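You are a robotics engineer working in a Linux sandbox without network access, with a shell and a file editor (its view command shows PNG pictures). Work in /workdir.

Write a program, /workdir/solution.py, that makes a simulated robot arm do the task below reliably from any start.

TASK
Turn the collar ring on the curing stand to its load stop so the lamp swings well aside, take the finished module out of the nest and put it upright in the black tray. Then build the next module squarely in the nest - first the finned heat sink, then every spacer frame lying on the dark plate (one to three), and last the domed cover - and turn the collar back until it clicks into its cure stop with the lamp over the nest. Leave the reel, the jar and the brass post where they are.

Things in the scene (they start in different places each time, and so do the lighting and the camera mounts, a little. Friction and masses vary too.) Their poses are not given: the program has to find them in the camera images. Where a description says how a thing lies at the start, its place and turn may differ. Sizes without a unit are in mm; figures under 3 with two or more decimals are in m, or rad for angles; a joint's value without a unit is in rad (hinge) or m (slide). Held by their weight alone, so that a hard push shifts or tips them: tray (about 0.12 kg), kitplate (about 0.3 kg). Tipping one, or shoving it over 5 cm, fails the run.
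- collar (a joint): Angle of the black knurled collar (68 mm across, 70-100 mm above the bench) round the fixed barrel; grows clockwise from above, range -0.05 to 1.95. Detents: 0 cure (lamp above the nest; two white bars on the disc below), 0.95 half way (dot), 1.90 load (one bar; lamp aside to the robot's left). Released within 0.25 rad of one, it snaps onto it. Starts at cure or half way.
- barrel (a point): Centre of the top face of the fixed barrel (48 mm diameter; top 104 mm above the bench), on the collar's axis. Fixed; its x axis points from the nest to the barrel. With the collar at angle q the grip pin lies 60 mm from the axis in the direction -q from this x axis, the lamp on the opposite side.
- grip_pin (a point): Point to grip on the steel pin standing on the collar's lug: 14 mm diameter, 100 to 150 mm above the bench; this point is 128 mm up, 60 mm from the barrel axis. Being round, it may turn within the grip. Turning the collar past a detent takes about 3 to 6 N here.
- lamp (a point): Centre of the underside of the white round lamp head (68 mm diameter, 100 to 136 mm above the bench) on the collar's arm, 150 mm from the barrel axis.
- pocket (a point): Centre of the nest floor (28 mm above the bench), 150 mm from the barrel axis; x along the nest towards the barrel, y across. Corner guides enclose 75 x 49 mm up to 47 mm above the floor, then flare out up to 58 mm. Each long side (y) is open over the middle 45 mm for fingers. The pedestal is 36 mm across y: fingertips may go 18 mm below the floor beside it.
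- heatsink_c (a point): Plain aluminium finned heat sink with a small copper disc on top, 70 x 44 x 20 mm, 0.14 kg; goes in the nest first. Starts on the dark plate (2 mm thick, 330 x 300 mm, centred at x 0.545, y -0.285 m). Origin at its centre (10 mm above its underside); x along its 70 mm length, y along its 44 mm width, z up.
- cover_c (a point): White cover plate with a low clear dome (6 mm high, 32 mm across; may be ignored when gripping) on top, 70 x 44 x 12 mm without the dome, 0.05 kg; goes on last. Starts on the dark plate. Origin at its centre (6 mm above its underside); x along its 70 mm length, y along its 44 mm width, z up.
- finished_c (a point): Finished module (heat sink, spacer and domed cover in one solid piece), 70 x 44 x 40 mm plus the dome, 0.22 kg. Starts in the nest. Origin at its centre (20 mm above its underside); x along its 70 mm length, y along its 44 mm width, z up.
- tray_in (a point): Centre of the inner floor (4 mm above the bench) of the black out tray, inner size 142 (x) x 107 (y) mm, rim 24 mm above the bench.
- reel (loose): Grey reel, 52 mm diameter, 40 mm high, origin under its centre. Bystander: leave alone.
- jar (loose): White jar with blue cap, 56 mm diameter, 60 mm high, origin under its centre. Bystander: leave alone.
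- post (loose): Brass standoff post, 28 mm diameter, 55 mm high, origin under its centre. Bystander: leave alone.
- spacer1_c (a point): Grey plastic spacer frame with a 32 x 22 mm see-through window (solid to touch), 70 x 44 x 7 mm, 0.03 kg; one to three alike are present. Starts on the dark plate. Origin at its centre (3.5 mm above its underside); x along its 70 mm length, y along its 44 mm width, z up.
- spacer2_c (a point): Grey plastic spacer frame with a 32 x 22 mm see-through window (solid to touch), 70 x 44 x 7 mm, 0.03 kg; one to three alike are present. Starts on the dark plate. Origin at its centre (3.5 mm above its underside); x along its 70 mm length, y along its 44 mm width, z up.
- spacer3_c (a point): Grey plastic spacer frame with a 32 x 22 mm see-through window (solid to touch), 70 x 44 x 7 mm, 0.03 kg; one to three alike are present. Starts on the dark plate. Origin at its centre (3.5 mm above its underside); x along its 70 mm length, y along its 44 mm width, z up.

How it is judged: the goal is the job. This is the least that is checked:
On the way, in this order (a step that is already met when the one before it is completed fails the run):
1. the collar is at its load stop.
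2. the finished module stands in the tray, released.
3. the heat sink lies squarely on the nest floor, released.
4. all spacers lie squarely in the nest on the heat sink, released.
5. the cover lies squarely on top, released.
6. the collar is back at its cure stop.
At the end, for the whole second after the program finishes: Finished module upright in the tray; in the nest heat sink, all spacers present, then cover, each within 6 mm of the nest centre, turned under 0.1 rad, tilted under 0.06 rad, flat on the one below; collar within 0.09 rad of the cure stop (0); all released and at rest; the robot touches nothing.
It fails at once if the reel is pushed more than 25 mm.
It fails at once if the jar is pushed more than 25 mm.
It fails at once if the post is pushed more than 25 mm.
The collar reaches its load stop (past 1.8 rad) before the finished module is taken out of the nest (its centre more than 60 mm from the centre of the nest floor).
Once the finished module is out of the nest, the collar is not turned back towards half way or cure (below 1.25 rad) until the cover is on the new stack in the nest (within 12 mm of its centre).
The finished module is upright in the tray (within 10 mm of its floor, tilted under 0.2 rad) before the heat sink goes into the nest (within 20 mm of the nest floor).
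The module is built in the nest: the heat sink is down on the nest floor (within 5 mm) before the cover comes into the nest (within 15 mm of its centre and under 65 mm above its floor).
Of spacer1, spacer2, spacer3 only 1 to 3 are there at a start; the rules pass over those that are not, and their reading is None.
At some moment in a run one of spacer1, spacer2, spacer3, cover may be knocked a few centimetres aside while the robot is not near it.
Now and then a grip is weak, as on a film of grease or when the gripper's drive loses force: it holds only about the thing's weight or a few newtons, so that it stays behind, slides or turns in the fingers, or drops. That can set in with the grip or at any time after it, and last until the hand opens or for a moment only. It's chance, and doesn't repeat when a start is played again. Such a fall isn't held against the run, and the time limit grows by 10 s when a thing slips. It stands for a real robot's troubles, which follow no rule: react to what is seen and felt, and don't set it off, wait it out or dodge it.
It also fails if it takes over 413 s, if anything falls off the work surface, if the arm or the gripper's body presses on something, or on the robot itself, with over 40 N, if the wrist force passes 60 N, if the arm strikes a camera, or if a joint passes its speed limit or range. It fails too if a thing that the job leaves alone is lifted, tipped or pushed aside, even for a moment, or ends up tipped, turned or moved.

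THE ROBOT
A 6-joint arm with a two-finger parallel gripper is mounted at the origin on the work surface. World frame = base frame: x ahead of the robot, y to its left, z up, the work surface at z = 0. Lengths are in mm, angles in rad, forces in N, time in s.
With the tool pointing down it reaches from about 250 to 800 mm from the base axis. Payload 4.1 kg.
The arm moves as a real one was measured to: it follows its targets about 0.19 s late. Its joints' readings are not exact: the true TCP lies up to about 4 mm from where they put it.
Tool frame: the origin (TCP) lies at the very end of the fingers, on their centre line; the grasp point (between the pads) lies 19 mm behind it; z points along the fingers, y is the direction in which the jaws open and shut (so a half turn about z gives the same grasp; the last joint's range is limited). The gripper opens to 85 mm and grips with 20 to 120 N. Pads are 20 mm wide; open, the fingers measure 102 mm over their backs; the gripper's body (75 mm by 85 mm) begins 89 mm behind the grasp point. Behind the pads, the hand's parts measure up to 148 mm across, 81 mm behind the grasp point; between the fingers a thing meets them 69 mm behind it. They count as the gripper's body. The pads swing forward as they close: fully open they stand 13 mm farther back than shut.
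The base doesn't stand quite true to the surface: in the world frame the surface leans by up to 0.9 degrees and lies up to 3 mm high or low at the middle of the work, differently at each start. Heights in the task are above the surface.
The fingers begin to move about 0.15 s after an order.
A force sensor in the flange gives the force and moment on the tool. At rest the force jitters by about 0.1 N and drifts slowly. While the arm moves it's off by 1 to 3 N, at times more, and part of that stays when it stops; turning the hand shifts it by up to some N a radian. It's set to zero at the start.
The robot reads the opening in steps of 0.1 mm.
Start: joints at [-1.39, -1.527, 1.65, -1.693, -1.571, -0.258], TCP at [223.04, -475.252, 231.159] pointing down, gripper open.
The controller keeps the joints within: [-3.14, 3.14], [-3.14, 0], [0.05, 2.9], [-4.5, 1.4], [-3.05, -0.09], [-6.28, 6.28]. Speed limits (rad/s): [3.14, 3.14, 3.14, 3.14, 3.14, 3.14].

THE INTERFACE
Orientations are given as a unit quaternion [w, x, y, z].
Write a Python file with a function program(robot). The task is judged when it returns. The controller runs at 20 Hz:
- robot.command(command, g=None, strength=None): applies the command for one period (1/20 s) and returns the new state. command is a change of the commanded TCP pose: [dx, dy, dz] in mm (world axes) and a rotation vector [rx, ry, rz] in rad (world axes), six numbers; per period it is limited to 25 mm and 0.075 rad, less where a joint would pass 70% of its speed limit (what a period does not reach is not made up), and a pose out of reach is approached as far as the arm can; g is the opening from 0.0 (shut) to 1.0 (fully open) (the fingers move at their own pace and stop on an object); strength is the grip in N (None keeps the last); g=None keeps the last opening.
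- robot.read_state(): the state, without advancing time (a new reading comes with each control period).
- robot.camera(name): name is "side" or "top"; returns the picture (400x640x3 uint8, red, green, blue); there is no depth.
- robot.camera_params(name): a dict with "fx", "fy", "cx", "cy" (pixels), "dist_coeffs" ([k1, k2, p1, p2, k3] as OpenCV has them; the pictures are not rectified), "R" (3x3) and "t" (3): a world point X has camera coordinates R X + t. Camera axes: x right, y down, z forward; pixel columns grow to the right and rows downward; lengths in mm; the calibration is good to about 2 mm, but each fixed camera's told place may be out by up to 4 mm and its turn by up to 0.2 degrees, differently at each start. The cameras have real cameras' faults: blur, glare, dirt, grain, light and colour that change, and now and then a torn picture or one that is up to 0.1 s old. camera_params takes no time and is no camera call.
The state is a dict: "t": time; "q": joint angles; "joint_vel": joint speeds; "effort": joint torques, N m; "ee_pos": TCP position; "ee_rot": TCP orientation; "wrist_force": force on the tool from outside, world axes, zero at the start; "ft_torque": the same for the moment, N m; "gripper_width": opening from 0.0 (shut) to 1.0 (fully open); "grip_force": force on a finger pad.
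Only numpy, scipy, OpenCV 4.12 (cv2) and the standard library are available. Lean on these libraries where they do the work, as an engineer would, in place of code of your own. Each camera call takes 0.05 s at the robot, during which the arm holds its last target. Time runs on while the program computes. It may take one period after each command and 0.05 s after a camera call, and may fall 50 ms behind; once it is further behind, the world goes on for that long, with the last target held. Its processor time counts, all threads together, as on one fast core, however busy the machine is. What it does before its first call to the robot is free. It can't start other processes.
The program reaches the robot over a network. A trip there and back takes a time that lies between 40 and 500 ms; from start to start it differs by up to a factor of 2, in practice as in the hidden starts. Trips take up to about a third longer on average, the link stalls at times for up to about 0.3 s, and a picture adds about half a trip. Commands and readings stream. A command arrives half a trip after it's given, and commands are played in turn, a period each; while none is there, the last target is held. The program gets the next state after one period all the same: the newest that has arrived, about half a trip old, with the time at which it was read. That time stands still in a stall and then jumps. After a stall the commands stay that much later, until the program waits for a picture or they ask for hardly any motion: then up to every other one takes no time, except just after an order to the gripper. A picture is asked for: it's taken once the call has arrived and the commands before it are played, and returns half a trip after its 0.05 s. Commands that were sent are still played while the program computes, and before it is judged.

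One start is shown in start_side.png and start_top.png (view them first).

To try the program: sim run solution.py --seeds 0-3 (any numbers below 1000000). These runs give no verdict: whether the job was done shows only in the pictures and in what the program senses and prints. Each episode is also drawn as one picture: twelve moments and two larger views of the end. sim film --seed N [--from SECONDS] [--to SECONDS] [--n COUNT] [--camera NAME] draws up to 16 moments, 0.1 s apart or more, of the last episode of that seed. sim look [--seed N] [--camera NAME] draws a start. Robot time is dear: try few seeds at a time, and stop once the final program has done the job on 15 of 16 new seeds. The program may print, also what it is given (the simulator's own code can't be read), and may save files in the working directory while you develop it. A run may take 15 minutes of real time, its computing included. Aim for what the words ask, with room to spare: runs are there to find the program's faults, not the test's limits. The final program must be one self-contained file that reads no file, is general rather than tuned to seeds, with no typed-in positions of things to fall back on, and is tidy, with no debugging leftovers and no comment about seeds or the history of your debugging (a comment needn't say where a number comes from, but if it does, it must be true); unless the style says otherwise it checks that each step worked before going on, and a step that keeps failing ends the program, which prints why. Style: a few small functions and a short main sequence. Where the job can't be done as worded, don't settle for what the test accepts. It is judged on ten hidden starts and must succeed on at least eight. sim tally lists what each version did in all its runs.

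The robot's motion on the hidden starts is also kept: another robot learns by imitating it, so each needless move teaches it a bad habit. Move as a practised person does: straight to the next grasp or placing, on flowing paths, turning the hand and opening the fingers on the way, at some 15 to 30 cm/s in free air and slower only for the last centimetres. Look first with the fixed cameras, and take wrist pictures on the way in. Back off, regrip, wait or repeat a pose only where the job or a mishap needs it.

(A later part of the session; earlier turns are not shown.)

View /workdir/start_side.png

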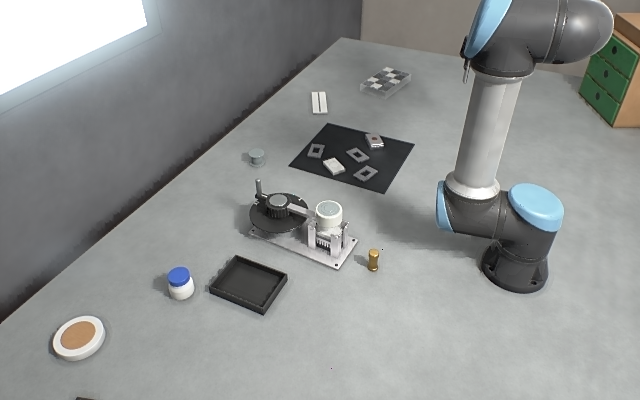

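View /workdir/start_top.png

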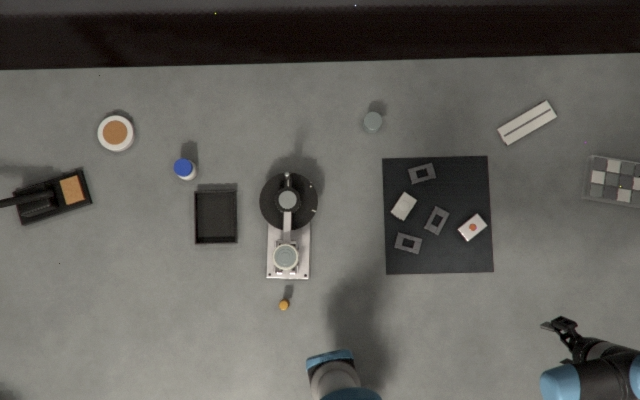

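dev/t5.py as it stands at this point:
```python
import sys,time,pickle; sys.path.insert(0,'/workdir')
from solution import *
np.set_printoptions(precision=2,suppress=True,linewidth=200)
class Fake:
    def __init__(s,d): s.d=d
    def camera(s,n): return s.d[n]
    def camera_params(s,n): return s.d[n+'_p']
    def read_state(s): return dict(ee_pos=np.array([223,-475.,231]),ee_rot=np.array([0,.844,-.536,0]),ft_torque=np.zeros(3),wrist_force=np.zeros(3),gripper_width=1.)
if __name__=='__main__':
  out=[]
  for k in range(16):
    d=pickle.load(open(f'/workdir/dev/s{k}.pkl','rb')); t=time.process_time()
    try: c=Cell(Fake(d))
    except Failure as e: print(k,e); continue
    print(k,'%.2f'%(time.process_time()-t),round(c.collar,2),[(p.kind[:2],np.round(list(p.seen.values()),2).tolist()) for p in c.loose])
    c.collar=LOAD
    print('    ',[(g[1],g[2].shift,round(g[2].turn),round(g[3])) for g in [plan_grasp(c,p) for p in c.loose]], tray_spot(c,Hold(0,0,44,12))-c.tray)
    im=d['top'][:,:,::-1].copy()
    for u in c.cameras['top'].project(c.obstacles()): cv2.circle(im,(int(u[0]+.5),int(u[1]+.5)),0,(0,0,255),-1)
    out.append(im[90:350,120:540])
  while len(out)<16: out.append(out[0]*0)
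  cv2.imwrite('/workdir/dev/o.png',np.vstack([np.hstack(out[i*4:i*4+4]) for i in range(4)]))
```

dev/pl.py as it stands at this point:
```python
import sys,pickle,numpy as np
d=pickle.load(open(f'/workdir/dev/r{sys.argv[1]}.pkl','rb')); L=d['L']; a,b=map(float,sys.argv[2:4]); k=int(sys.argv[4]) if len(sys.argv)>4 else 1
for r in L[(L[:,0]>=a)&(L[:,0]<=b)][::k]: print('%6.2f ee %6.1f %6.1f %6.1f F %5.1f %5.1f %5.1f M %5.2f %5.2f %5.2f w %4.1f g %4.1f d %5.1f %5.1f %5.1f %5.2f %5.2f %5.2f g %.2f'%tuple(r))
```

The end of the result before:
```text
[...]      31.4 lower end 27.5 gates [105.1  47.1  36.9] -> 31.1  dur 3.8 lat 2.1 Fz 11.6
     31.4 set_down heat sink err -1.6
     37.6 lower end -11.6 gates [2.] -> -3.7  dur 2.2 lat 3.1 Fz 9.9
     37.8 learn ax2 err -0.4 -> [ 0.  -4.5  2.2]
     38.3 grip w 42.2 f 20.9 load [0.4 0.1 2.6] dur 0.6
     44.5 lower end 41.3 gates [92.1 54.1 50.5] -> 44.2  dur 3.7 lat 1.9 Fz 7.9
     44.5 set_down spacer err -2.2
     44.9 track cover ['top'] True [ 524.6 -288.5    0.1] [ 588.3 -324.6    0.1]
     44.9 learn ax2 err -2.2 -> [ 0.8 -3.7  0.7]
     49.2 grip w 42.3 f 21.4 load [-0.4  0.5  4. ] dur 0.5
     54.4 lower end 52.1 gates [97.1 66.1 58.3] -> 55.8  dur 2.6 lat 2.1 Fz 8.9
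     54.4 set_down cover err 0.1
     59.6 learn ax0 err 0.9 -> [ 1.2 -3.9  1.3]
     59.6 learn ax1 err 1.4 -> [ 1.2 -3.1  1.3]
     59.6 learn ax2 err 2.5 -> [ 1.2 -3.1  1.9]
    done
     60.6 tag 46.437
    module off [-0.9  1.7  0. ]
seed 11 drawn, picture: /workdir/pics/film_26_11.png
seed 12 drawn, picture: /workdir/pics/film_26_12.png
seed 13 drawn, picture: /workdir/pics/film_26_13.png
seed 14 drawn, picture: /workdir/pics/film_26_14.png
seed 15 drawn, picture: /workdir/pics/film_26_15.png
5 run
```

```bash
cd /workdir/dev; cat > im.py <<'E'
from t5 import *
def R(k): return pickle.load(open(f'/workdir/dev/r{k}.pkl','rb'))
def pic(d,t,n): return min((x for x in d['IM'] if x[1]==n),key=lambda x:abs(x[0]-t))
def view(d,t,n): return View(Camera(*d['cams'][n]),pic(d,t,n)[2])
def crop(v,c,models=(),r=45,s=5):
    u=v.camera.project(np.array(c,float)).astype(int); box=np.array([u[0]-r,u[1]-r]).clip(0,[640-2*r,400-2*r])
    im=cv2.resize(v.colour.astype(np.uint8)[box[1]:box[1]+2*r,box[0]:box[0]+2*r,::-1],None,fx=s,fy=s,interpolation=cv2.INTER_CUBIC)
    for m in models:
        for u in v.camera.project(m[:,0]):
            p=((u-box+.5)*s-.5); cv2.circle(im,(int(p[0]*8),int(p[1]*8)),4,(0,0,255),-1,cv2.LINE_AA,3)
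    return im
def show(o,n=4):
    while len(o)%n: o.append(o[0]*0)
    cv2.imwrite('/workdir/dev/o.png',np.vstack([np.hstack(o[i:i+n]) for i in range(0,len(o),n)]))
E
cat > t7.py <<'E'
from im import *
o=[]
for k,t,kind,p in ((12,18.3,'heat sink',(552,-334.3,1.1)),(12,34.2,'spacer',(558.2,-224.1,.3)),(12,54.8,'spacer',(429.8,-225.5,.2)),(15,18.6,'heat sink',(566.6,-385,.5)),(11,28.6,'cover',(536.7,-262,1.1)),(11,39.9,'spacer',(469.3,-178.9,-3.6))):
    d=R(k); v=view(d,t,'side'); m=placed(FACE[kind],p,2); print(v.support(m)); o.append(crop(v,(*p[:2],20),[m]))
o.append(crop(view(d,39.9,'top'),(*p[:2],5),[m]))
d=R(13); o.append(crop(view(d,30,'side'),(*d['nest'][:2],50)))
show(o)
for k in (1,12,14):
    d=R(k); v=view(d,0,'top'); p=find_rectangle([v],PLATE,[0.])
    print([refine([View(v.camera,v.colour,mix)],PLATE,p)-p for mix in np.eye(3)])
E
python3 t7.py; python3 pl.py 13 22.8 26
```

View /workdir/dev/o.png

```text
0.6035588724638234
0.32862480855879667
0.355213533386664
0.6415781964421796
0.5351132192562311
0.014855839573207387
[array([0.04, 0.08, 0.  ]), array([-0.02, -0.07,  0.  ]), array([-0.01, -0.02, -0.  ])]
[array([ 0.01,  0.07, -0.  ]), array([-0.01, -0.04, -0.  ]), array([-0.01, -0.03, -0.  ])]
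[array([ 0. ,  0.1, -0. ]), array([-0.02, -0.06, -0.  ]), array([-0.01, -0.01, -0.  ])]
 22.81 ee  503.2  -33.8   90.8 F   3.4   1.9  -2.0 M -0.00 -0.02  0.02 w 41.6 g 28.3 d  -0.9   7.6   0.1 -0.00  0.00 -0.02 g 0.35
 22.87 ee  501.4  -18.2   93.3 F   3.6   1.8  -0.6 M -0.01 -0.02  0.03 w 41.6 g 28.3 d  -0.7   5.9   0.1 -0.00  0.00 -0.02 g 0.35
 22.93 ee  499.4   -2.6   95.8 F   4.3   1.7  -2.7 M -0.01 -0.01  0.04 w 41.6 g 28.3 d  -0.5   4.2   0.1 -0.00  0.00 -0.01 g 0.35
 22.98 ee  497.8   10.8   97.9 F   4.4   2.7  -1.0 M -0.01 -0.04  0.03 w 41.6 g 28.3 d  -0.3   2.5   0.0 -0.00  0.00 -0.01 g 0.35
 23.02 ee  496.2   24.1   99.9 F   3.4   2.3  -1.5 M -0.02 -0.02  0.04 w 41.6 g 28.3 d  -0.1   0.9   0.0 -0.00  0.00 -0.00 g 0.35
 23.07 ee  494.9   35.3  101.4 F   4.7   3.8  -3.2 M -0.01 -0.02  0.04 w 41.6 g 28.3 d  -0.0   0.0  -2.5  0.00  0.00  0.00 g 0.35
 23.07 ee  494.9   35.3  101.4 F   4.7   3.8  -3.2 M -0.01 -0.02  0.04 w 41.6 g 28.3 d  -0.0   0.0  -2.5  0.00  0.00  0.00 g 0.35
 23.07 ee  494.9   35.3  101.4 F   4.7   3.8  -3.2 M -0.01 -0.02  0.04 w 41.6 g 28.3 d  -0.0   0.0  -2.5  0.00  0.00  0.00 g 0.35
 23.07 ee  494.9   35.3  101.4 F   4.7   3.8  -3.2 M -0.01 -0.02  0.04 w 41.6 g 28.3 d  -0.0   0.0  -2.5  0.00  0.00  0.00 g 0.35
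 23.26 ee  488.8   83.1  105.2 F   3.5   2.2  -1.3 M  0.08 -0.01  0.04 w 41.6 g 28.3 d  -0.0   0.0  -2.5  0.00  0.00  0.00 g 0.35
 23.31 ee  487.5   93.0  105.6 F   3.4   1.9  -2.0 M  0.12 -0.01  0.04 w 41.6 g 28.3 d  -0.0   0.0  -2.5  0.00  0.00  0.00 g 0.35
 23.38 ee  486.0  104.1  106.0 F   4.4   2.8  -3.6 M  0.12 -0.01  0.05 w 41.6 g 28.3 d  -0.0   0.0  -2.5  0.00  0.00  0.00 g 0.35
 23.42 ee  485.2  109.6  106.1 F   4.5   0.9  -2.1 M  0.13 -0.01  0.01 w 41.6 g 28.3 d  -0.0   0.0  -2.5  0.00  0.00  0.00 g 0.35
 23.48 ee  484.4  115.5  106.3 F   5.0   2.1  -2.1 M  0.12 -0.01  0.05 w 41.6 g 28.3 d  -0.0   0.0  -2.5  0.00  0.00  0.00 g 0.35
 23.52 ee  483.9  118.9  106.0 F   4.4   1.6  -0.7 M  0.10 -0.02  0.03 w 41.6 g 28.3 d  -0.0   0.0  -2.5  0.00  0.00  0.00 g 0.35
 23.57 ee  483.6  121.1  105.1 F   4.3   1.3  -0.9 M  0.06 -0.02  0.03 w 41.6 g 28.3 d  -0.0   0.0  -2.5  0.00  0.00  0.00 g 0.35
 23.60 ee  483.4  121.8  104.4 F   4.2   1.3  -0.8 M  0.05 -0.04  0.05 w 41.6 g 28.3 d  -0.0   0.0  -2.5  0.00  0.00  0.00 g 0.35
 23.65 ee  483.2  122.9  102.7 F   4.3   1.1  -1.7 M  0.03 -0.01  0.05 w 41.6 g 28.3 d  -0.0   0.0  -2.5  0.00  0.00  0.00 g 0.35
 23.71 ee  483.1  123.7  100.3 F   5.1   1.2  -1.2 M  0.02 -0.01  0.05 w 41.6 g 28.3 d  -0.0   0.0  -2.5  0.00  0.00  0.00 g 0.35
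 23.71 ee  483.1  123.7  100.3 F   5.1   1.2  -1.2 M  0.02 -0.01  0.05 w 41.6 g 28.3 d  -0.0   0.0  -2.5  0.00  0.00  0.00 g 0.35
 23.71 ee  483.1  123.7  100.3 F   5.1   1.2  -1.2 M  0.02 -0.01  0.05 w 41.6 g 28.3 d  -0.0   0.0  -2.5  0.00  0.00  0.00 g 0.35
 23.71 ee  483.1  123.7  100.3 F   5.1   1.2  -1.2 M  0.02 -0.01  0.05 w 41.6 g 28.3 d  -0.0   0.0  -2.5  0.00  0.00  0.00 g 0.35
 23.93 ee  482.9  124.5   90.1 F   3.2   1.0  -1.4 M -0.00 -0.02  0.05 w 41.6 g 28.3 d  -0.0   0.0  -2.5  0.00  0.00  0.00 g 0.35
 23.97 ee  482.9  124.5   88.1 F   4.3   1.8  -1.4 M -0.01 -0.03  0.05 w 41.6 g 28.3 d  -0.0   0.0  -2.5  0.00  0.00  0.00 g 0.35
 24.02 ee  482.8  124.6   85.6 F   5.3   1.2  -1.3 M -0.00 -0.04  0.06 w 41.6 g 28.3 d  -0.0   0.0  -2.5  0.00  0.00  0.00 g 0.35
 24.07 ee  482.8  124.6   82.7 F   5.1   1.3  -2.1 M -0.01 -0.03  0.05 w 41.6 g 28.3 d  -0.0   0.0  -2.5  0.00  0.00  0.00 g 0.35
 24.12 ee  482.8  124.6   80.2 F   4.6   1.5  -1.9 M  0.00 -0.01  0.07 w 41.6 g 28.3 d  -0.0   0.0  -2.5  0.00  0.00  0.00 g 0.35
 24.18 ee  482.8  124.6   77.7 F   3.5   1.5  -1.2 M -0.01 -0.05  0.07 w 41.6 g 28.3 d  -0.0   0.0  -2.5  0.00  0.00  0.00 g 0.35
 24.23 ee  482.7  124.6   75.2 F   4.0   1.9  -1.5 M -0.01 -0.04  0.06 w 41.6 g 28.3 d  -0.0   0.0  -0.5  0.00  0.00  0.00 g 0.35
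 24.27 ee  482.7  124.7   72.7 F   4.3   2.1  -1.4 M -0.01 -0.04  0.06 w 41.6 g 28.3 d   0.0   0.0   0.0  0.00  0.00  0.00 g 0.35
 24.30 ee  482.7  124.7   71.4 F   5.0   2.2  -0.9 M -0.01 -0.05  0.05 w 41.6 g 28.3 d   0.0   0.0   0.0  0.00  0.00  0.00 g 0.35
 24.35 ee  482.7  124.7   68.9 F   5.1   2.6  -1.3 M -0.01 -0.05  0.06 w 41.6 g 28.3 d   0.0   0.0   0.0  0.00  0.00  0.00 g 0.35
 24.42 ee  482.7  124.7   65.6 F   4.4   1.0  -0.9 M -0.01 -0.04  0.06 w 41.6 g 28.3 d   0.0   0.0   0.0  0.00  0.00  0.00 g 0.35
 24.48 ee  482.6  124.7   62.7 F   4.2   1.2  -1.0 M -0.03 -0.05  0.04 w 41.6 g 28.3 d   0.0   0.0   0.0  0.00  0.00  0.00 g 0.35
 24.52 ee  482.6  124.7   60.2 F   4.4   1.7  -1.0 M  0.00 -0.06  0.07 w 41.6 g 28.3 d   0.0   0.0   0.0  0.00  0.00  0.00 g 0.35
 24.57 ee  482.6  124.7   57.7 F   4.7   1.9  -1.6 M -0.00 -0.03  0.06 w 41.6 g 28.3 d   0.0   0.0   0.0  0.00  0.00  0.00 g 0.35
 24.62 ee  482.6  124.7   55.2 F   4.9   1.4  -1.9 M  0.00 -0.05  0.06 w 41.6 g 28.3 d   0.0   0.0   0.0  0.00  0.00  0.00 g 0.35
 24.65 ee  482.5  124.8   54.0 F   5.3   1.8  -1.3 M  0.01 -0.05  0.07 w 41.6 g 28.3 d   0.0   0.0   0.0  0.00  0.00  0.00 g 0.35
 24.68 ee  482.5  124.7   52.7 F   4.3   1.6  -1.6 M -0.02 -0.04  0.07 w 41.6 g 28.3 d   0.0   0.0   0.0  0.00  0.00  0.00 g 0.35
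 24.77 ee  482.4  124.8   50.2 F   3.7   2.0  -2.0 M -0.01 -0.01  0.06 w 41.6 g 28.3 d   0.0   0.0   0.0  0.00  0.00  0.00 g 0.35
 24.81 ee  482.4  124.8   49.7 F   4.0   1.4  -1.6 M -0.01 -0.04  0.07 w 41.6 g 28.3 d  -0.0   0.0  -2.5  0.00  0.00  0.00 g 0.35
 24.86 ee  482.4  124.8   49.2 F   3.7   1.5  -1.4 M  0.00 -0.02  0.06 w 41.6 g 28.3 d  -0.0   0.0  -2.5  0.00  0.00  0.00 g 0.35
 24.89 ee  482.5  124.8   49.0 F   3.9   1.7  -1.5 M -0.00 -0.03  0.07 w 41.6 g 28.3 d  -0.0   0.0  -2.5  0.00  0.00  0.00 g 0.35
 24.97 ee  482.5  124.8   48.7 F   4.3   2.3  -1.5 M -0.02 -0.04  0.07 w 41.6 g 28.3 d  -0.0   0.0  -2.5  0.00  0.00  0.00 g 0.35
 25.02 ee  482.5  124.8   48.6 F   3.9   1.9  -1.4 M -0.00 -0.03  0.07 w 41.6 g 28.3 d  -0.0   0.0  -0.2  0.00  0.00  0.00 g 0.35
 25.07 ee  482.5  124.8   48.3 F   4.4   2.0  -1.2 M  0.01 -0.04  0.08 w 41.6 g 28.3 d   0.0   0.0   0.0  0.00  0.00  0.00 g 0.35
 25.12 ee  482.6  124.8   47.4 F   4.8   2.0  -0.9 M -0.01 -0.02  0.06 w 41.6 g 28.3 d   0.0   0.0   0.0  0.00  0.00  0.00 g 0.35
 25.18 ee  482.6  124.8   45.7 F   4.0   1.4  -0.1 M -0.02 -0.05  0.06 w 41.6 g 28.3 d   0.0   0.0   0.0  0.00  0.00  0.00 g 0.35
 25.21 ee  482.5  124.8   44.5 F   4.0   1.4  -0.5 M -0.01 -0.07  0.06 w 41.6 g 28.3 d   0.0   0.0   0.0  0.00  0.00  0.00 g 0.35
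 25.25 ee  482.5  124.8   42.8 F   5.1   1.5  -1.4 M -0.02 -0.05  0.05 w 41.6 g 28.3 d   0.0   0.0   0.0  0.00  0.00  0.00 g 0.35
 25.32 ee  482.4  124.8   40.6 F   4.7   2.2  -1.5 M -0.01 -0.06  0.07 w 41.6 g 28.3 d   0.0   0.0   0.0  0.00  0.00  0.00 g 0.35
 25.38 ee  482.5  124.8   39.9 F   1.5   2.1  11.5 M -0.15  0.57  0.04 w 41.6 g 29.4 d   0.0   0.0   0.0  0.00  0.00  0.00 g 0.35
 25.43 ee  483.0  124.8   39.8 F   1.8   1.4  15.2 M -0.18  0.73  0.04 w 41.6 g 29.7 d   0.0  -0.0   1.5  0.00  0.00  0.00 g 0.35
 25.48 ee  483.2  124.8   39.8 F   1.7   1.9  18.1 M -0.22  0.86  0.04 w 41.6 g 29.9 d   0.0   0.0   0.0  0.00  0.00  0.00 g 0.68
 25.83 ee  482.7  124.8   39.8 F   4.0   1.7   1.0 M -0.02 -0.02  0.05 w 48.8 g  0.0 d   0.0  -0.0   0.9  0.00  0.00  0.00 g 0.68
 25.88 ee  482.5  124.8   39.7 F   4.6   2.2   0.7 M -0.00 -0.05  0.07 w 56.3 g  0.0 d   0.0  -0.0   2.6  0.00  0.00  0.00 g 0.68
 25.95 ee  482.6  124.8   39.8 F   4.9   2.0   0.5 M -0.01 -0.05  0.07 w 58.0 g  0.0 d   0.0  -0.0   4.3  0.00  0.00  0.00 g 0.68
 26.00 ee  482.5  124.8   39.8 F   4.4   1.9   0.7 M -0.01 -0.06  0.07 w 58.0 g  0.0 d   0.0  -0.0   6.1  0.00  0.00  0.00 g 0.68
```

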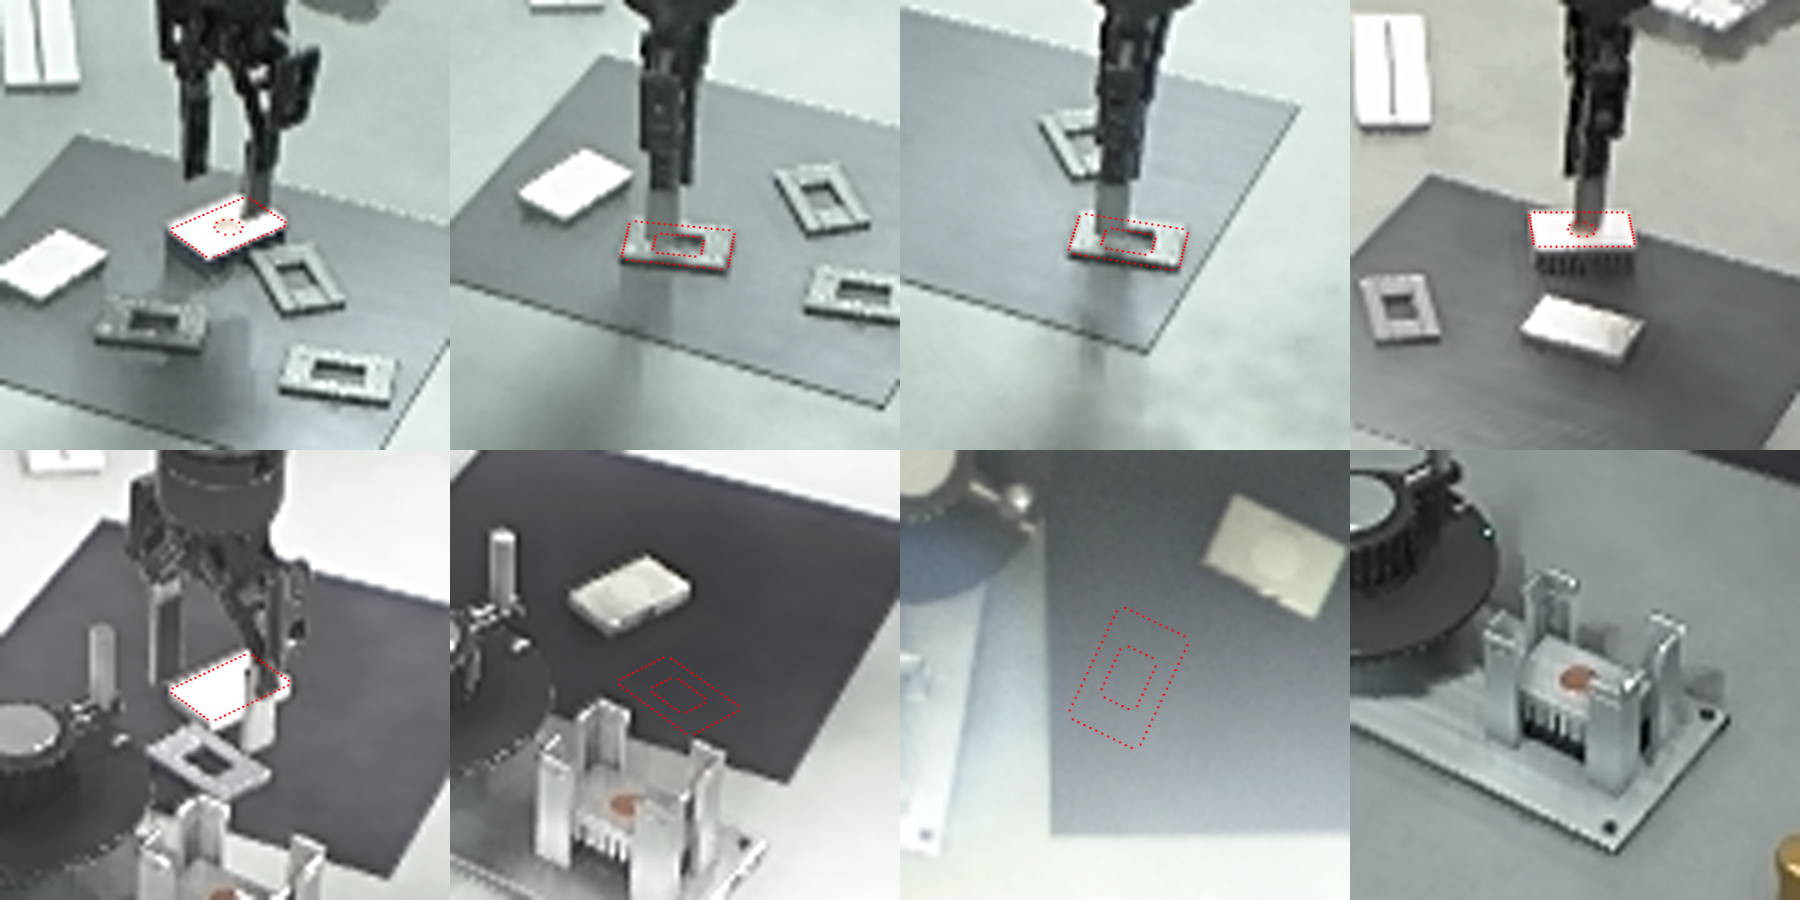

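```bash
cd /workdir/dev; python3 pl.py 13 20.3 22.6; echo; python3 pl.py 13 31.7 37.0 3; echo; python3 pl.py 12 90.2 92.8 2
```

View /workdir/pics/film_26_11.png

```text
 20.31 ee  544.1 -379.1    7.7 F   1.8   2.1   0.3 M  0.02 -0.02 -0.03 w 58.0 g  0.0 d   0.0   0.0   0.0  0.00  0.00  0.00 g 0.35
 20.33 ee  544.1 -379.1    7.5 F   2.0   1.9   0.1 M  0.00 -0.02 -0.03 w 58.0 g  0.0 d   0.0   0.0   0.0  0.00  0.00  0.00 g 0.35
 20.38 ee  544.1 -379.1    7.3 F   2.2   2.4   0.4 M  0.02 -0.03 -0.03 w 58.0 g  0.0 d   0.0   0.0   0.0  0.00  0.00  0.00 g 0.35
 20.43 ee  544.1 -379.1    7.2 F   2.0   1.7   0.6 M  0.00 -0.03 -0.04 w 54.5 g  0.0 d   0.0   0.0   0.0  0.00  0.00  0.00 g 0.35
 20.52 ee  544.3 -379.2    7.2 F   3.5   0.8   2.3 M -0.28 -0.33 -0.02 w 42.3 g 21.7 d   0.0   0.0   0.0  0.00  0.00  0.00 g 0.35
 20.57 ee  544.3 -379.2    7.3 F   2.5   1.8   4.5 M  0.08  0.02 -0.04 w 42.3 g 22.4 d   0.0   0.0   0.0  0.00  0.00  0.00 g 0.35
 20.58 ee  544.3 -379.2    7.3 F   2.3   1.8   3.1 M  0.11  0.01 -0.04 w 42.3 g 22.3 d   0.0  -0.0   0.9  0.00  0.00  0.00 g 0.35
 20.62 ee  544.3 -379.2    7.3 F   1.9   1.8   3.4 M  0.10  0.04 -0.04 w 42.3 g 22.3 d   0.0  -0.0   2.6  0.00  0.00  0.00 g 0.35
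 20.73 ee  544.3 -379.2    7.3 F   2.0   1.9   3.9 M  0.12  0.05 -0.04 w 42.3 g 22.3 d   0.0  -0.0   4.3  0.00  0.00  0.00 g 0.35
 20.77 ee  544.3 -379.2    7.3 F   2.1   1.6   3.6 M  0.12  0.06 -0.03 w 42.3 g 22.3 d   0.0  -0.0   6.1  0.00  0.00  0.00 g 0.35
 20.82 ee  544.3 -379.2    7.3 F   2.0   1.7   3.7 M  0.13  0.07 -0.05 w 42.3 g 22.3 d  -0.1   1.0   6.9 -0.00  0.00 -0.00 g 0.35
 20.88 ee  544.3 -379.2    7.3 F   2.1   1.7   2.5 M  0.02 -0.06 -0.03 w 42.3 g 22.3 d  -0.3   2.9   5.0 -0.00  0.00 -0.01 g 0.35
 20.93 ee  544.2 -379.1    7.4 F   2.5   1.9  -1.3 M  0.01 -0.02 -0.04 w 42.3 g 21.9 d  -0.6   5.0   3.3 -0.00  0.00 -0.01 g 0.35
 20.96 ee  544.1 -379.0    7.7 F   2.1   1.9  -1.6 M  0.02 -0.02 -0.03 w 42.3 g 21.9 d  -0.9   7.3   1.7 -0.00  0.00 -0.02 g 0.35
 21.01 ee  544.0 -378.9    9.0 F   1.6   1.4  -2.6 M -0.01 -0.00 -0.03 w 42.3 g 21.9 d  -1.1   9.1   1.5 -0.00  0.00 -0.02 g 0.35
 21.06 ee  544.0 -378.8   11.5 F   1.9   1.7  -2.5 M -0.02 -0.01 -0.02 w 42.3 g 21.9 d  -1.3  10.7   1.7 -0.00  0.00 -0.03 g 0.35
 21.12 ee  544.0 -378.6   16.8 F   1.7   1.1  -1.8 M -0.07 -0.03 -0.01 w 42.3 g 21.9 d  -1.5  12.4   2.0 -0.00  0.00 -0.03 g 0.35
 21.16 ee  544.0 -378.2   20.0 F   2.1   1.2  -2.1 M -0.11 -0.02 -0.02 w 42.3 g 21.9 d  -1.6  13.4   2.2 -0.00  0.00 -0.04 g 0.35
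 21.21 ee  543.9 -376.6   24.8 F   3.0   1.7  -1.9 M -0.15 -0.03 -0.02 w 42.3 g 21.9 d  -1.6  13.4   2.2 -0.00  0.00 -0.04 g 0.35
 21.23 ee  543.8 -375.3   27.0 F   2.5   0.8  -1.2 M -0.15 -0.03 -0.03 w 42.3 g 21.9 d  -1.6  13.4   2.2 -0.00  0.00 -0.04 g 0.35
 21.30 ee  543.2 -369.8   31.7 F   2.4   1.6  -1.6 M -0.16 -0.05 -0.03 w 42.3 g 21.9 d  -1.6  13.4   2.2 -0.00  0.00 -0.04 g 0.35
 21.35 ee  542.5 -363.7   34.6 F   1.9   0.7  -2.0 M -0.18 -0.04 -0.02 w 42.3 g 21.8 d  -1.6  13.4   2.2 -0.00  0.00 -0.04 g 0.35
 21.42 ee  541.3 -352.8   37.7 F   2.2   0.0  -1.7 M -0.16 -0.02 -0.03 w 42.3 g 21.8 d  -1.6  13.4   2.2 -0.00  0.00 -0.04 g 0.35
 21.48 ee  540.0 -341.0   40.3 F   2.0   1.4  -0.5 M -0.11 -0.04 -0.04 w 43.1 g  8.2 d  -1.6  13.4   2.2 -0.00  0.00 -0.04 g 0.35
 21.49 ee  539.5 -337.2   41.1 F   2.0  -0.1  -2.7 M -0.02 -0.04 -0.04 w 41.6 g 28.3 d  -1.6  13.4   2.2 -0.00  0.00 -0.04 g 0.35
 21.51 ee  539.1 -333.4   41.8 F   1.5   0.5  -2.9 M -0.06 -0.02 -0.00 w 41.6 g 28.3 d  -1.6  13.4   2.2 -0.00  0.00 -0.04 g 0.35
 21.51 ee  539.1 -333.4   41.8 F   1.5   0.5  -2.9 M -0.06 -0.02 -0.00 w 41.6 g 28.3 d  -1.6  13.4   2.2 -0.00  0.00 -0.04 g 0.35
 21.51 ee  539.1 -333.4   41.8 F   1.5   0.5  -2.9 M -0.06 -0.02 -0.00 w 41.6 g 28.3 d  -1.6  13.4   2.2 -0.00  0.00 -0.04 g 0.35
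 21.51 ee  539.1 -333.4   41.8 F   1.5   0.5  -2.9 M -0.06 -0.02 -0.00 w 41.6 g 28.3 d  -1.6  13.4   2.2 -0.00  0.00 -0.04 g 0.35
 21.77 ee  531.5 -267.8   53.1 F   2.0   1.2  -0.8 M  0.20 -0.00 -0.05 w 41.6 g 28.3 d  -1.6  13.4   2.2 -0.00  0.00 -0.04 g 0.35
 21.82 ee  530.0 -255.5   55.1 F   2.4   3.9  -1.3 M  0.30  0.01 -0.02 w 41.6 g 28.3 d  -1.6  13.4   2.2 -0.00  0.00 -0.04 g 0.35
 21.88 ee  529.0 -248.5   56.3 F   2.5   3.8  -1.3 M  0.23  0.01 -0.02 w 41.6 g 28.3 d  -1.6  13.4   2.2 -0.00  0.00 -0.04 g 0.35
 21.93 ee  528.3 -244.0   56.9 F   2.5   2.3  -1.8 M -0.02 -0.01 -0.02 w 41.6 g 28.3 d  -1.6  13.4   2.2 -0.00  0.00 -0.04 g 0.35
 21.98 ee  527.6 -239.3   57.6 F   3.4   0.4  -0.3 M -0.23 -0.04 -0.02 w 41.6 g 28.3 d  -1.6  13.4   2.2 -0.00  0.00 -0.04 g 0.35
 22.01 ee  527.0 -234.9   58.3 F   3.0   0.1  -0.9 M -0.22 -0.04 -0.02 w 41.6 g 28.3 d  -1.6  13.4   2.2 -0.00  0.00 -0.04 g 0.35
 22.07 ee  525.6 -223.2   60.1 F   4.2   0.2  -1.1 M -0.14 -0.05 -0.00 w 41.6 g 28.3 d  -1.6  13.4   2.2 -0.00  0.00 -0.04 g 0.35
 22.12 ee  524.4 -212.5   61.8 F   3.9   0.3  -2.6 M -0.10 -0.02 -0.03 w 41.6 g 28.3 d  -1.6  13.4   2.2 -0.00  0.00 -0.04 g 0.35
 22.17 ee  523.3 -202.7   63.4 F   4.1   0.6  -2.6 M -0.06 -0.04 -0.02 w 41.6 g 28.3 d  -1.6  13.4   2.2 -0.00  0.00 -0.04 g 0.35
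 22.22 ee  521.9 -190.4   65.5 F   4.8   0.9  -1.7 M -0.02 -0.03 -0.02 w 41.6 g 28.3 d  -1.6  13.4   2.2 -0.00  0.00 -0.04 g 0.35
 22.27 ee  520.2 -175.5   67.9 F   4.2   2.3  -2.0 M -0.03 -0.02 -0.00 w 41.6 g 28.3 d  -1.6  13.4   2.2 -0.00  0.00 -0.04 g 0.35
 22.32 ee  518.7 -162.5   70.0 F   3.5   1.5  -1.3 M -0.03 -0.00  0.00 w 41.6 g 28.3 d  -1.6  13.4   2.2 -0.00  0.00 -0.04 g 0.35
 22.37 ee  517.4 -151.5   71.8 F   3.6   2.7  -0.9 M -0.01 -0.05 -0.00 w 41.6 g 28.3 d  -1.6  13.4   2.2 -0.00  0.00 -0.04 g 0.35
 22.43 ee  515.6 -136.1   74.3 F   1.6   2.8  -2.4 M -0.01 -0.03  0.01 w 41.6 g 28.3 d  -1.6  13.4   2.2 -0.00  0.00 -0.04 g 0.35
 22.48 ee  514.0 -122.8   76.5 F   2.9   3.1  -1.4 M -0.01 -0.03  0.01 w 41.6 g 28.3 d  -1.6  13.4   2.2 -0.00  0.00 -0.04 g 0.35
 22.51 ee  512.9 -113.9   77.9 F   2.9   3.0  -0.2 M -0.00 -0.03  0.00 w 41.6 g 28.3 d  -1.6  13.4   2.0 -0.00  0.00 -0.04 g 0.35
 22.57 ee  511.0  -98.3   80.4 F   3.0   2.6  -0.5 M -0.02 -0.02  0.00 w 41.6 g 28.3 d  -1.6  13.5   1.4 -0.00  0.00 -0.04 g 0.35

 31.70 ee  431.1 -346.6   -1.4 F   4.1   1.6   0.7 M  0.02 -0.03  0.00 w 58.0 g  0.0 d   0.0   0.0  -0.0  0.00  0.00  0.00 g 0.35
 31.86 ee  431.1 -346.6    1.0 F   3.6   1.9   0.5 M -0.01 -0.03  0.02 w 58.0 g  0.0 d   0.0   0.0  -0.0  0.00  0.00  0.00 g 0.35
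 31.98 ee  431.1 -346.6    1.7 F   0.3   5.6  22.1 M  1.18  1.14  0.02 w 42.4 g 18.0 d   0.0   0.0  -0.0  0.00  0.00  0.00 g 0.35
 32.16 ee  431.1 -346.6    2.0 F   4.3   2.0   0.7 M -0.07 -0.07  0.00 w 42.2 g 20.9 d   0.0  -0.0   2.5  0.00  0.00  0.00 g 0.35
 32.31 ee  431.1 -346.6    2.0 F   3.9   1.6   0.2 M -0.06 -0.05  0.01 w 42.2 g 20.9 d   0.2   0.9   6.9 -0.00  0.00 -0.00 g 0.35
 32.46 ee  431.0 -346.5    3.4 F   4.0   2.3  -1.4 M -0.01 -0.02  0.03 w 42.2 g 20.9 d   0.8   7.2   1.9 -0.00  0.00 -0.01 g 0.35
 32.60 ee  431.1 -346.1   12.6 F   5.0   1.7   0.1 M -0.06 -0.01  0.01 w 42.2 g 20.9 d   1.3  12.3   2.2 -0.00  0.00 -0.01 g 0.35
 32.73 ee  432.0 -341.3   24.0 F   2.7   0.9   0.1 M -0.13 -0.01  0.03 w 42.2 g 20.9 d   1.5  13.4   2.4 -0.00  0.00 -0.01 g 0.35
 32.89 ee  434.6 -319.1   33.7 F   4.8   0.9   0.6 M -0.12 -0.00  0.00 w 42.2 g 20.9 d   1.5  13.4   2.4 -0.00  0.00 -0.01 g 0.35
 33.06 ee  439.2 -281.2   41.8 F   3.2   1.4   2.0 M -0.03 -0.05  0.00 w 42.2 g 20.9 d   1.5  13.4   2.4 -0.00  0.00 -0.01 g 0.35
 33.21 ee  443.7 -242.2   49.1 F   3.9   2.2  -0.7 M -0.02 -0.02  0.01 w 42.2 g 20.9 d   1.5  13.4   2.4 -0.00  0.00 -0.01 g 0.35
 33.36 ee  448.2 -202.1   56.4 F   4.8   0.3  -2.0 M -0.01 -0.01  0.02 w 42.2 g 20.9 d   1.5  13.4   2.4 -0.00  0.00 -0.01 g 0.35
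 33.51 ee  452.6 -161.9   63.7 F   3.6   1.3  -1.0 M -0.01 -0.00  0.02 w 42.2 g 20.9 d   1.5  13.4   2.4 -0.00  0.00 -0.01 g 0.35
 33.64 ee  456.6 -126.1   70.2 F   3.8   1.5  -1.8 M -0.01 -0.02  0.04 w 42.2 g 20.9 d   1.5  13.4   2.4 -0.00  0.00 -0.01 g 0.35
 33.80 ee  461.3  -83.6   77.8 F   2.9   1.0  -0.1 M -0.01 -0.04  0.03 w 42.2 g 20.9 d   1.5  13.4   2.4 -0.00  0.00 -0.01 g 0.35
 33.95 ee  465.7  -43.3   85.1 F   4.7   1.0   0.6 M  0.00 -0.02  0.03 w 42.2 g 20.9 d   1.5  13.4   2.4 -0.00  0.00 -0.01 g 0.35
 34.11 ee  470.4   -0.9   92.8 F   5.2   1.1   1.6 M -0.00 -0.02  0.06 w 42.2 g 20.9 d   1.1  10.1   1.8 -0.00  0.00 -0.01 g 0.35
 34.25 ee  474.5   36.7   99.7 F   4.1   2.4   0.7 M  0.04 -0.04  0.05 w 42.2 g 20.9 d   0.6   5.2  -0.1 -0.00  0.00 -0.00 g 0.35
 34.40 ee  478.3   72.6  106.2 F   5.4   0.7   0.3 M  0.05 -0.05  0.04 w 42.2 g 20.9 d  -0.0   0.2  -5.7 -0.00  0.00 -0.00 g 0.35
 34.54 ee  481.1  100.3  111.1 F   4.3   2.8   1.5 M  0.09 -0.03  0.05 w 42.2 g 20.9 d  -0.0   0.0  -0.9  0.00  0.00  0.00 g 0.35
 34.71 ee  482.8  118.4  108.3 F   3.9   3.1   0.3 M  0.07 -0.03  0.07 w 42.2 g 20.9 d   0.0   0.0   0.0  0.00  0.00  0.00 g 0.35
 34.83 ee  482.9  122.8  100.2 F   4.4   1.7  -1.1 M  0.03 -0.05  0.07 w 42.2 g 20.9 d   0.0   0.0   0.0  0.00  0.00  0.00 g 0.35
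 34.98 ee  482.9  124.2   95.2 F   4.4   1.7   0.1 M -0.01 -0.03  0.07 w 42.2 g 20.9 d   0.0   0.0   0.0  0.00  0.00  0.00 g 0.35
 35.15 ee  482.9  124.5   94.0 F   4.5   2.1  -0.0 M -0.01 -0.01  0.06 w 43.7 g  1.4 d  -0.0   0.0  -2.5  0.00  0.00  0.00 g 0.35
 35.28 ee  482.9  124.6   93.7 F   4.6   1.7   0.2 M -0.01 -0.03  0.06 w 41.2 g 25.4 d  -0.0   0.0  -2.5  0.00  0.00  0.00 g 0.35
 35.46 ee  483.0  124.6   89.6 F   4.8   1.7   0.3 M -0.00 -0.05  0.07 w 41.2 g 25.4 d  -0.0   0.0  -2.5  0.00  0.00  0.00 g 0.35
 35.60 ee  482.9  124.6   83.4 F   4.2   1.6   0.3 M -0.02 -0.05  0.06 w 41.2 g 25.4 d  -0.0   0.0  -2.5  0.00  0.00  0.00 g 0.35
 35.74 ee  482.8  124.7   76.5 F   4.4   1.6   1.1 M -0.01 -0.03  0.08 w 41.2 g 25.4 d  -0.0   0.0  -2.5  0.00  0.00  0.00 g 0.35
 35.89 ee  482.8  124.7   69.0 F   5.0   1.7   0.7 M -0.01 -0.04  0.05 w 41.2 g 25.4 d   0.0   0.0   0.0  0.00  0.00  0.00 g 0.35
 36.06 ee  482.7  124.7   60.8 F   4.8   1.3  -0.4 M -0.01 -0.03  0.07 w 41.2 g 25.4 d   0.0   0.0   0.0  0.00  0.00  0.00 g 0.35
 36.19 ee  482.6  124.7   57.1 F   4.8   2.4  -0.5 M -0.02 -0.04  0.07 w 41.2 g 25.4 d   0.0   0.0   0.0  0.00  0.00  0.00 g 0.35
 36.31 ee  482.6  124.7   56.1 F   4.9   2.0   0.2 M -0.01 -0.03  0.05 w 41.2 g 25.4 d   0.0   0.0   0.0  0.00  0.00  0.00 g 0.35
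 36.48 ee  482.6  124.7   55.7 F   5.3   2.3  -0.3 M  0.00 -0.01  0.07 w 41.2 g 25.4 d   0.0   0.0   0.0  0.00  0.00  0.00 g 0.35
 36.64 ee  482.6  124.8   53.9 F   4.6   1.5   0.0 M -0.02 -0.02  0.06 w 41.2 g 25.4 d   0.0   0.0   0.0  0.00  0.00  0.00 g 0.35
 36.81 ee  482.8  124.7   52.6 F   3.1   2.4   8.3 M -0.11  0.48  0.06 w 41.2 g 26.1 d  -0.0   0.0  -0.5  0.00  0.00  0.00 g 0.35

 90.23 ee  515.9  184.6  113.1 F  -0.5   1.6   0.1 M  0.06  0.08 -0.01 w 42.2 g 21.3 d  -0.0   0.0  -0.0  0.00  0.00  0.00 g 0.35
 90.34 ee  512.3  196.7  112.5 F   0.5   1.7   2.3 M  0.03  0.13  0.03 w 42.2 g 21.3 d   0.0   0.0   0.0  0.00  0.00  0.00 g 0.35
 90.40 ee  511.2  200.3  109.6 F   1.4   2.3  -0.1 M  0.03  0.11  0.04 w 42.2 g 21.3 d   0.0   0.0   0.0  0.00  0.00  0.00 g 0.35
 90.54 ee  510.0  203.9  101.8 F   0.1   2.1  -0.7 M -0.02  0.06 -0.01 w 42.2 g 21.3 d   0.0   0.0   0.0  0.00  0.00  0.00 g 0.35
 90.66 ee  509.7  204.7   98.9 F   0.6   1.4   0.5 M -0.06  0.07  0.00 w 42.2 g 21.3 d   0.0   0.0   0.0  0.00  0.00  0.00 g 0.35
 90.73 ee  509.6  204.9   98.2 F   1.6   0.9   0.0 M -0.04  0.07  0.02 w 42.2 g 21.3 d   0.0  -0.0  -2.5  0.00  0.00  0.00 g 0.35
 90.85 ee  509.6  205.0   97.8 F   0.9   1.0  -0.3 M -0.06  0.07  0.00 w 42.2 g 21.3 d   0.0  -0.0  -2.5  0.00  0.00  0.00 g 0.35
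 90.95 ee  509.7  205.1   97.6 F   0.7   1.5  -0.0 M -0.05  0.05 -0.00 w 42.2 g 21.3 d   0.0  -0.0  -2.5  0.00  0.00  0.00 g 0.35
 91.06 ee  509.8  205.1   95.6 F   0.2   1.5  -0.1 M -0.06  0.04 -0.02 w 42.2 g 21.3 d   0.0   0.0   0.0  0.00  0.00  0.00 g 0.35
 91.16 ee  509.8  205.0   91.8 F   0.8   1.0   0.2 M -0.04  0.06  0.01 w 42.2 g 21.3 d   0.0   0.0   0.0  0.00  0.00  0.00 g 0.35
 91.22 ee  509.8  205.0   89.2 F   0.7   1.5   0.3 M -0.06  0.06  0.00 w 42.2 g 21.3 d   0.0   0.0   0.0  0.00  0.00  0.00 g 0.35
 91.36 ee  509.8  204.9   83.4 F   0.6   1.0  -0.9 M -0.05  0.06 -0.00 w 42.2 g 21.3 d   0.0   0.0   0.0  0.00  0.00  0.00 g 0.35
 91.45 ee  510.0  204.9   81.8 F   2.6   1.0   0.3 M -0.10 -0.41 -0.02 w 42.2 g 21.4 d   0.0   0.0   0.0  0.00  0.00  0.00 g 0.35
 91.53 ee  510.2  204.9   81.3 F   2.4   1.3   0.8 M -0.13 -0.56 -0.06 w 42.2 g 21.4 d   0.0  -0.0  -2.5  0.00  0.00  0.00 g 0.35
 91.60 ee  510.3  204.9   81.1 F   3.0   1.8   1.7 M -0.16 -0.59 -0.05 w 42.2 g 21.4 d   0.0  -0.0  -0.7  0.00  0.00  0.00 g 0.35
 91.72 ee  510.3  204.9   80.9 F   2.6   1.5   2.1 M -0.18 -0.57 -0.04 w 42.2 g 21.4 d   0.0   0.0   0.0  0.00  0.00  0.00 g 0.35
 91.84 ee  510.6  204.8   79.5 F   5.0  -0.5   3.4 M -0.50 -1.30 -0.11 w 42.2 g 21.6 d   0.0   0.0   0.0  0.00  0.00  0.00 g 0.35
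 91.93 ee  511.1  204.5   77.1 F   6.8  -2.4  -0.4 M -1.26 -2.03 -0.22 w 42.2 g 21.4 d   0.2  -0.2   3.7  0.00  0.00  0.00 g 0.35
 92.06 ee  511.2  204.3   74.2 F   8.7  -2.6   1.6 M -1.33 -2.48 -0.25 w 42.2 g 21.5 d   0.3  -0.2  -1.2  0.00  0.00  0.00 g 0.35
 92.15 ee  511.2  204.2   73.5 F   7.8  -2.1   1.4 M -1.33 -2.41 -0.27 w 42.2 g 21.5 d   0.2  -0.1  -0.2  0.00  0.00  0.00 g 0.35
 92.25 ee  511.2  204.2   73.8 F   7.7  -1.1  -2.2 M -1.15 -2.30 -0.26 w 42.2 g 21.2 d   0.1  -0.0  -0.1  0.00  0.00  0.00 g 0.35
 92.33 ee  511.4  204.2   73.9 F   4.2  -1.3  -0.1 M -0.91 -1.36 -0.25 w 42.2 g 21.4 d  -0.0  -0.0  -0.0  0.00  0.00  0.00 g 0.35
 92.43 ee  511.5  204.1   73.2 F   2.5  -1.0   0.6 M -0.59 -0.55 -0.10 w 42.2 g 21.4 d  -0.0  -0.0  -0.0  0.00  0.00  0.00 g 0.35
 92.56 ee  511.8  204.0   72.6 F  -1.8   0.4   8.5 M -0.66  0.86 -0.07 w 42.2 g 22.1 d  -0.0   0.0   1.1  0.00  0.00  0.00 g 0.35
```

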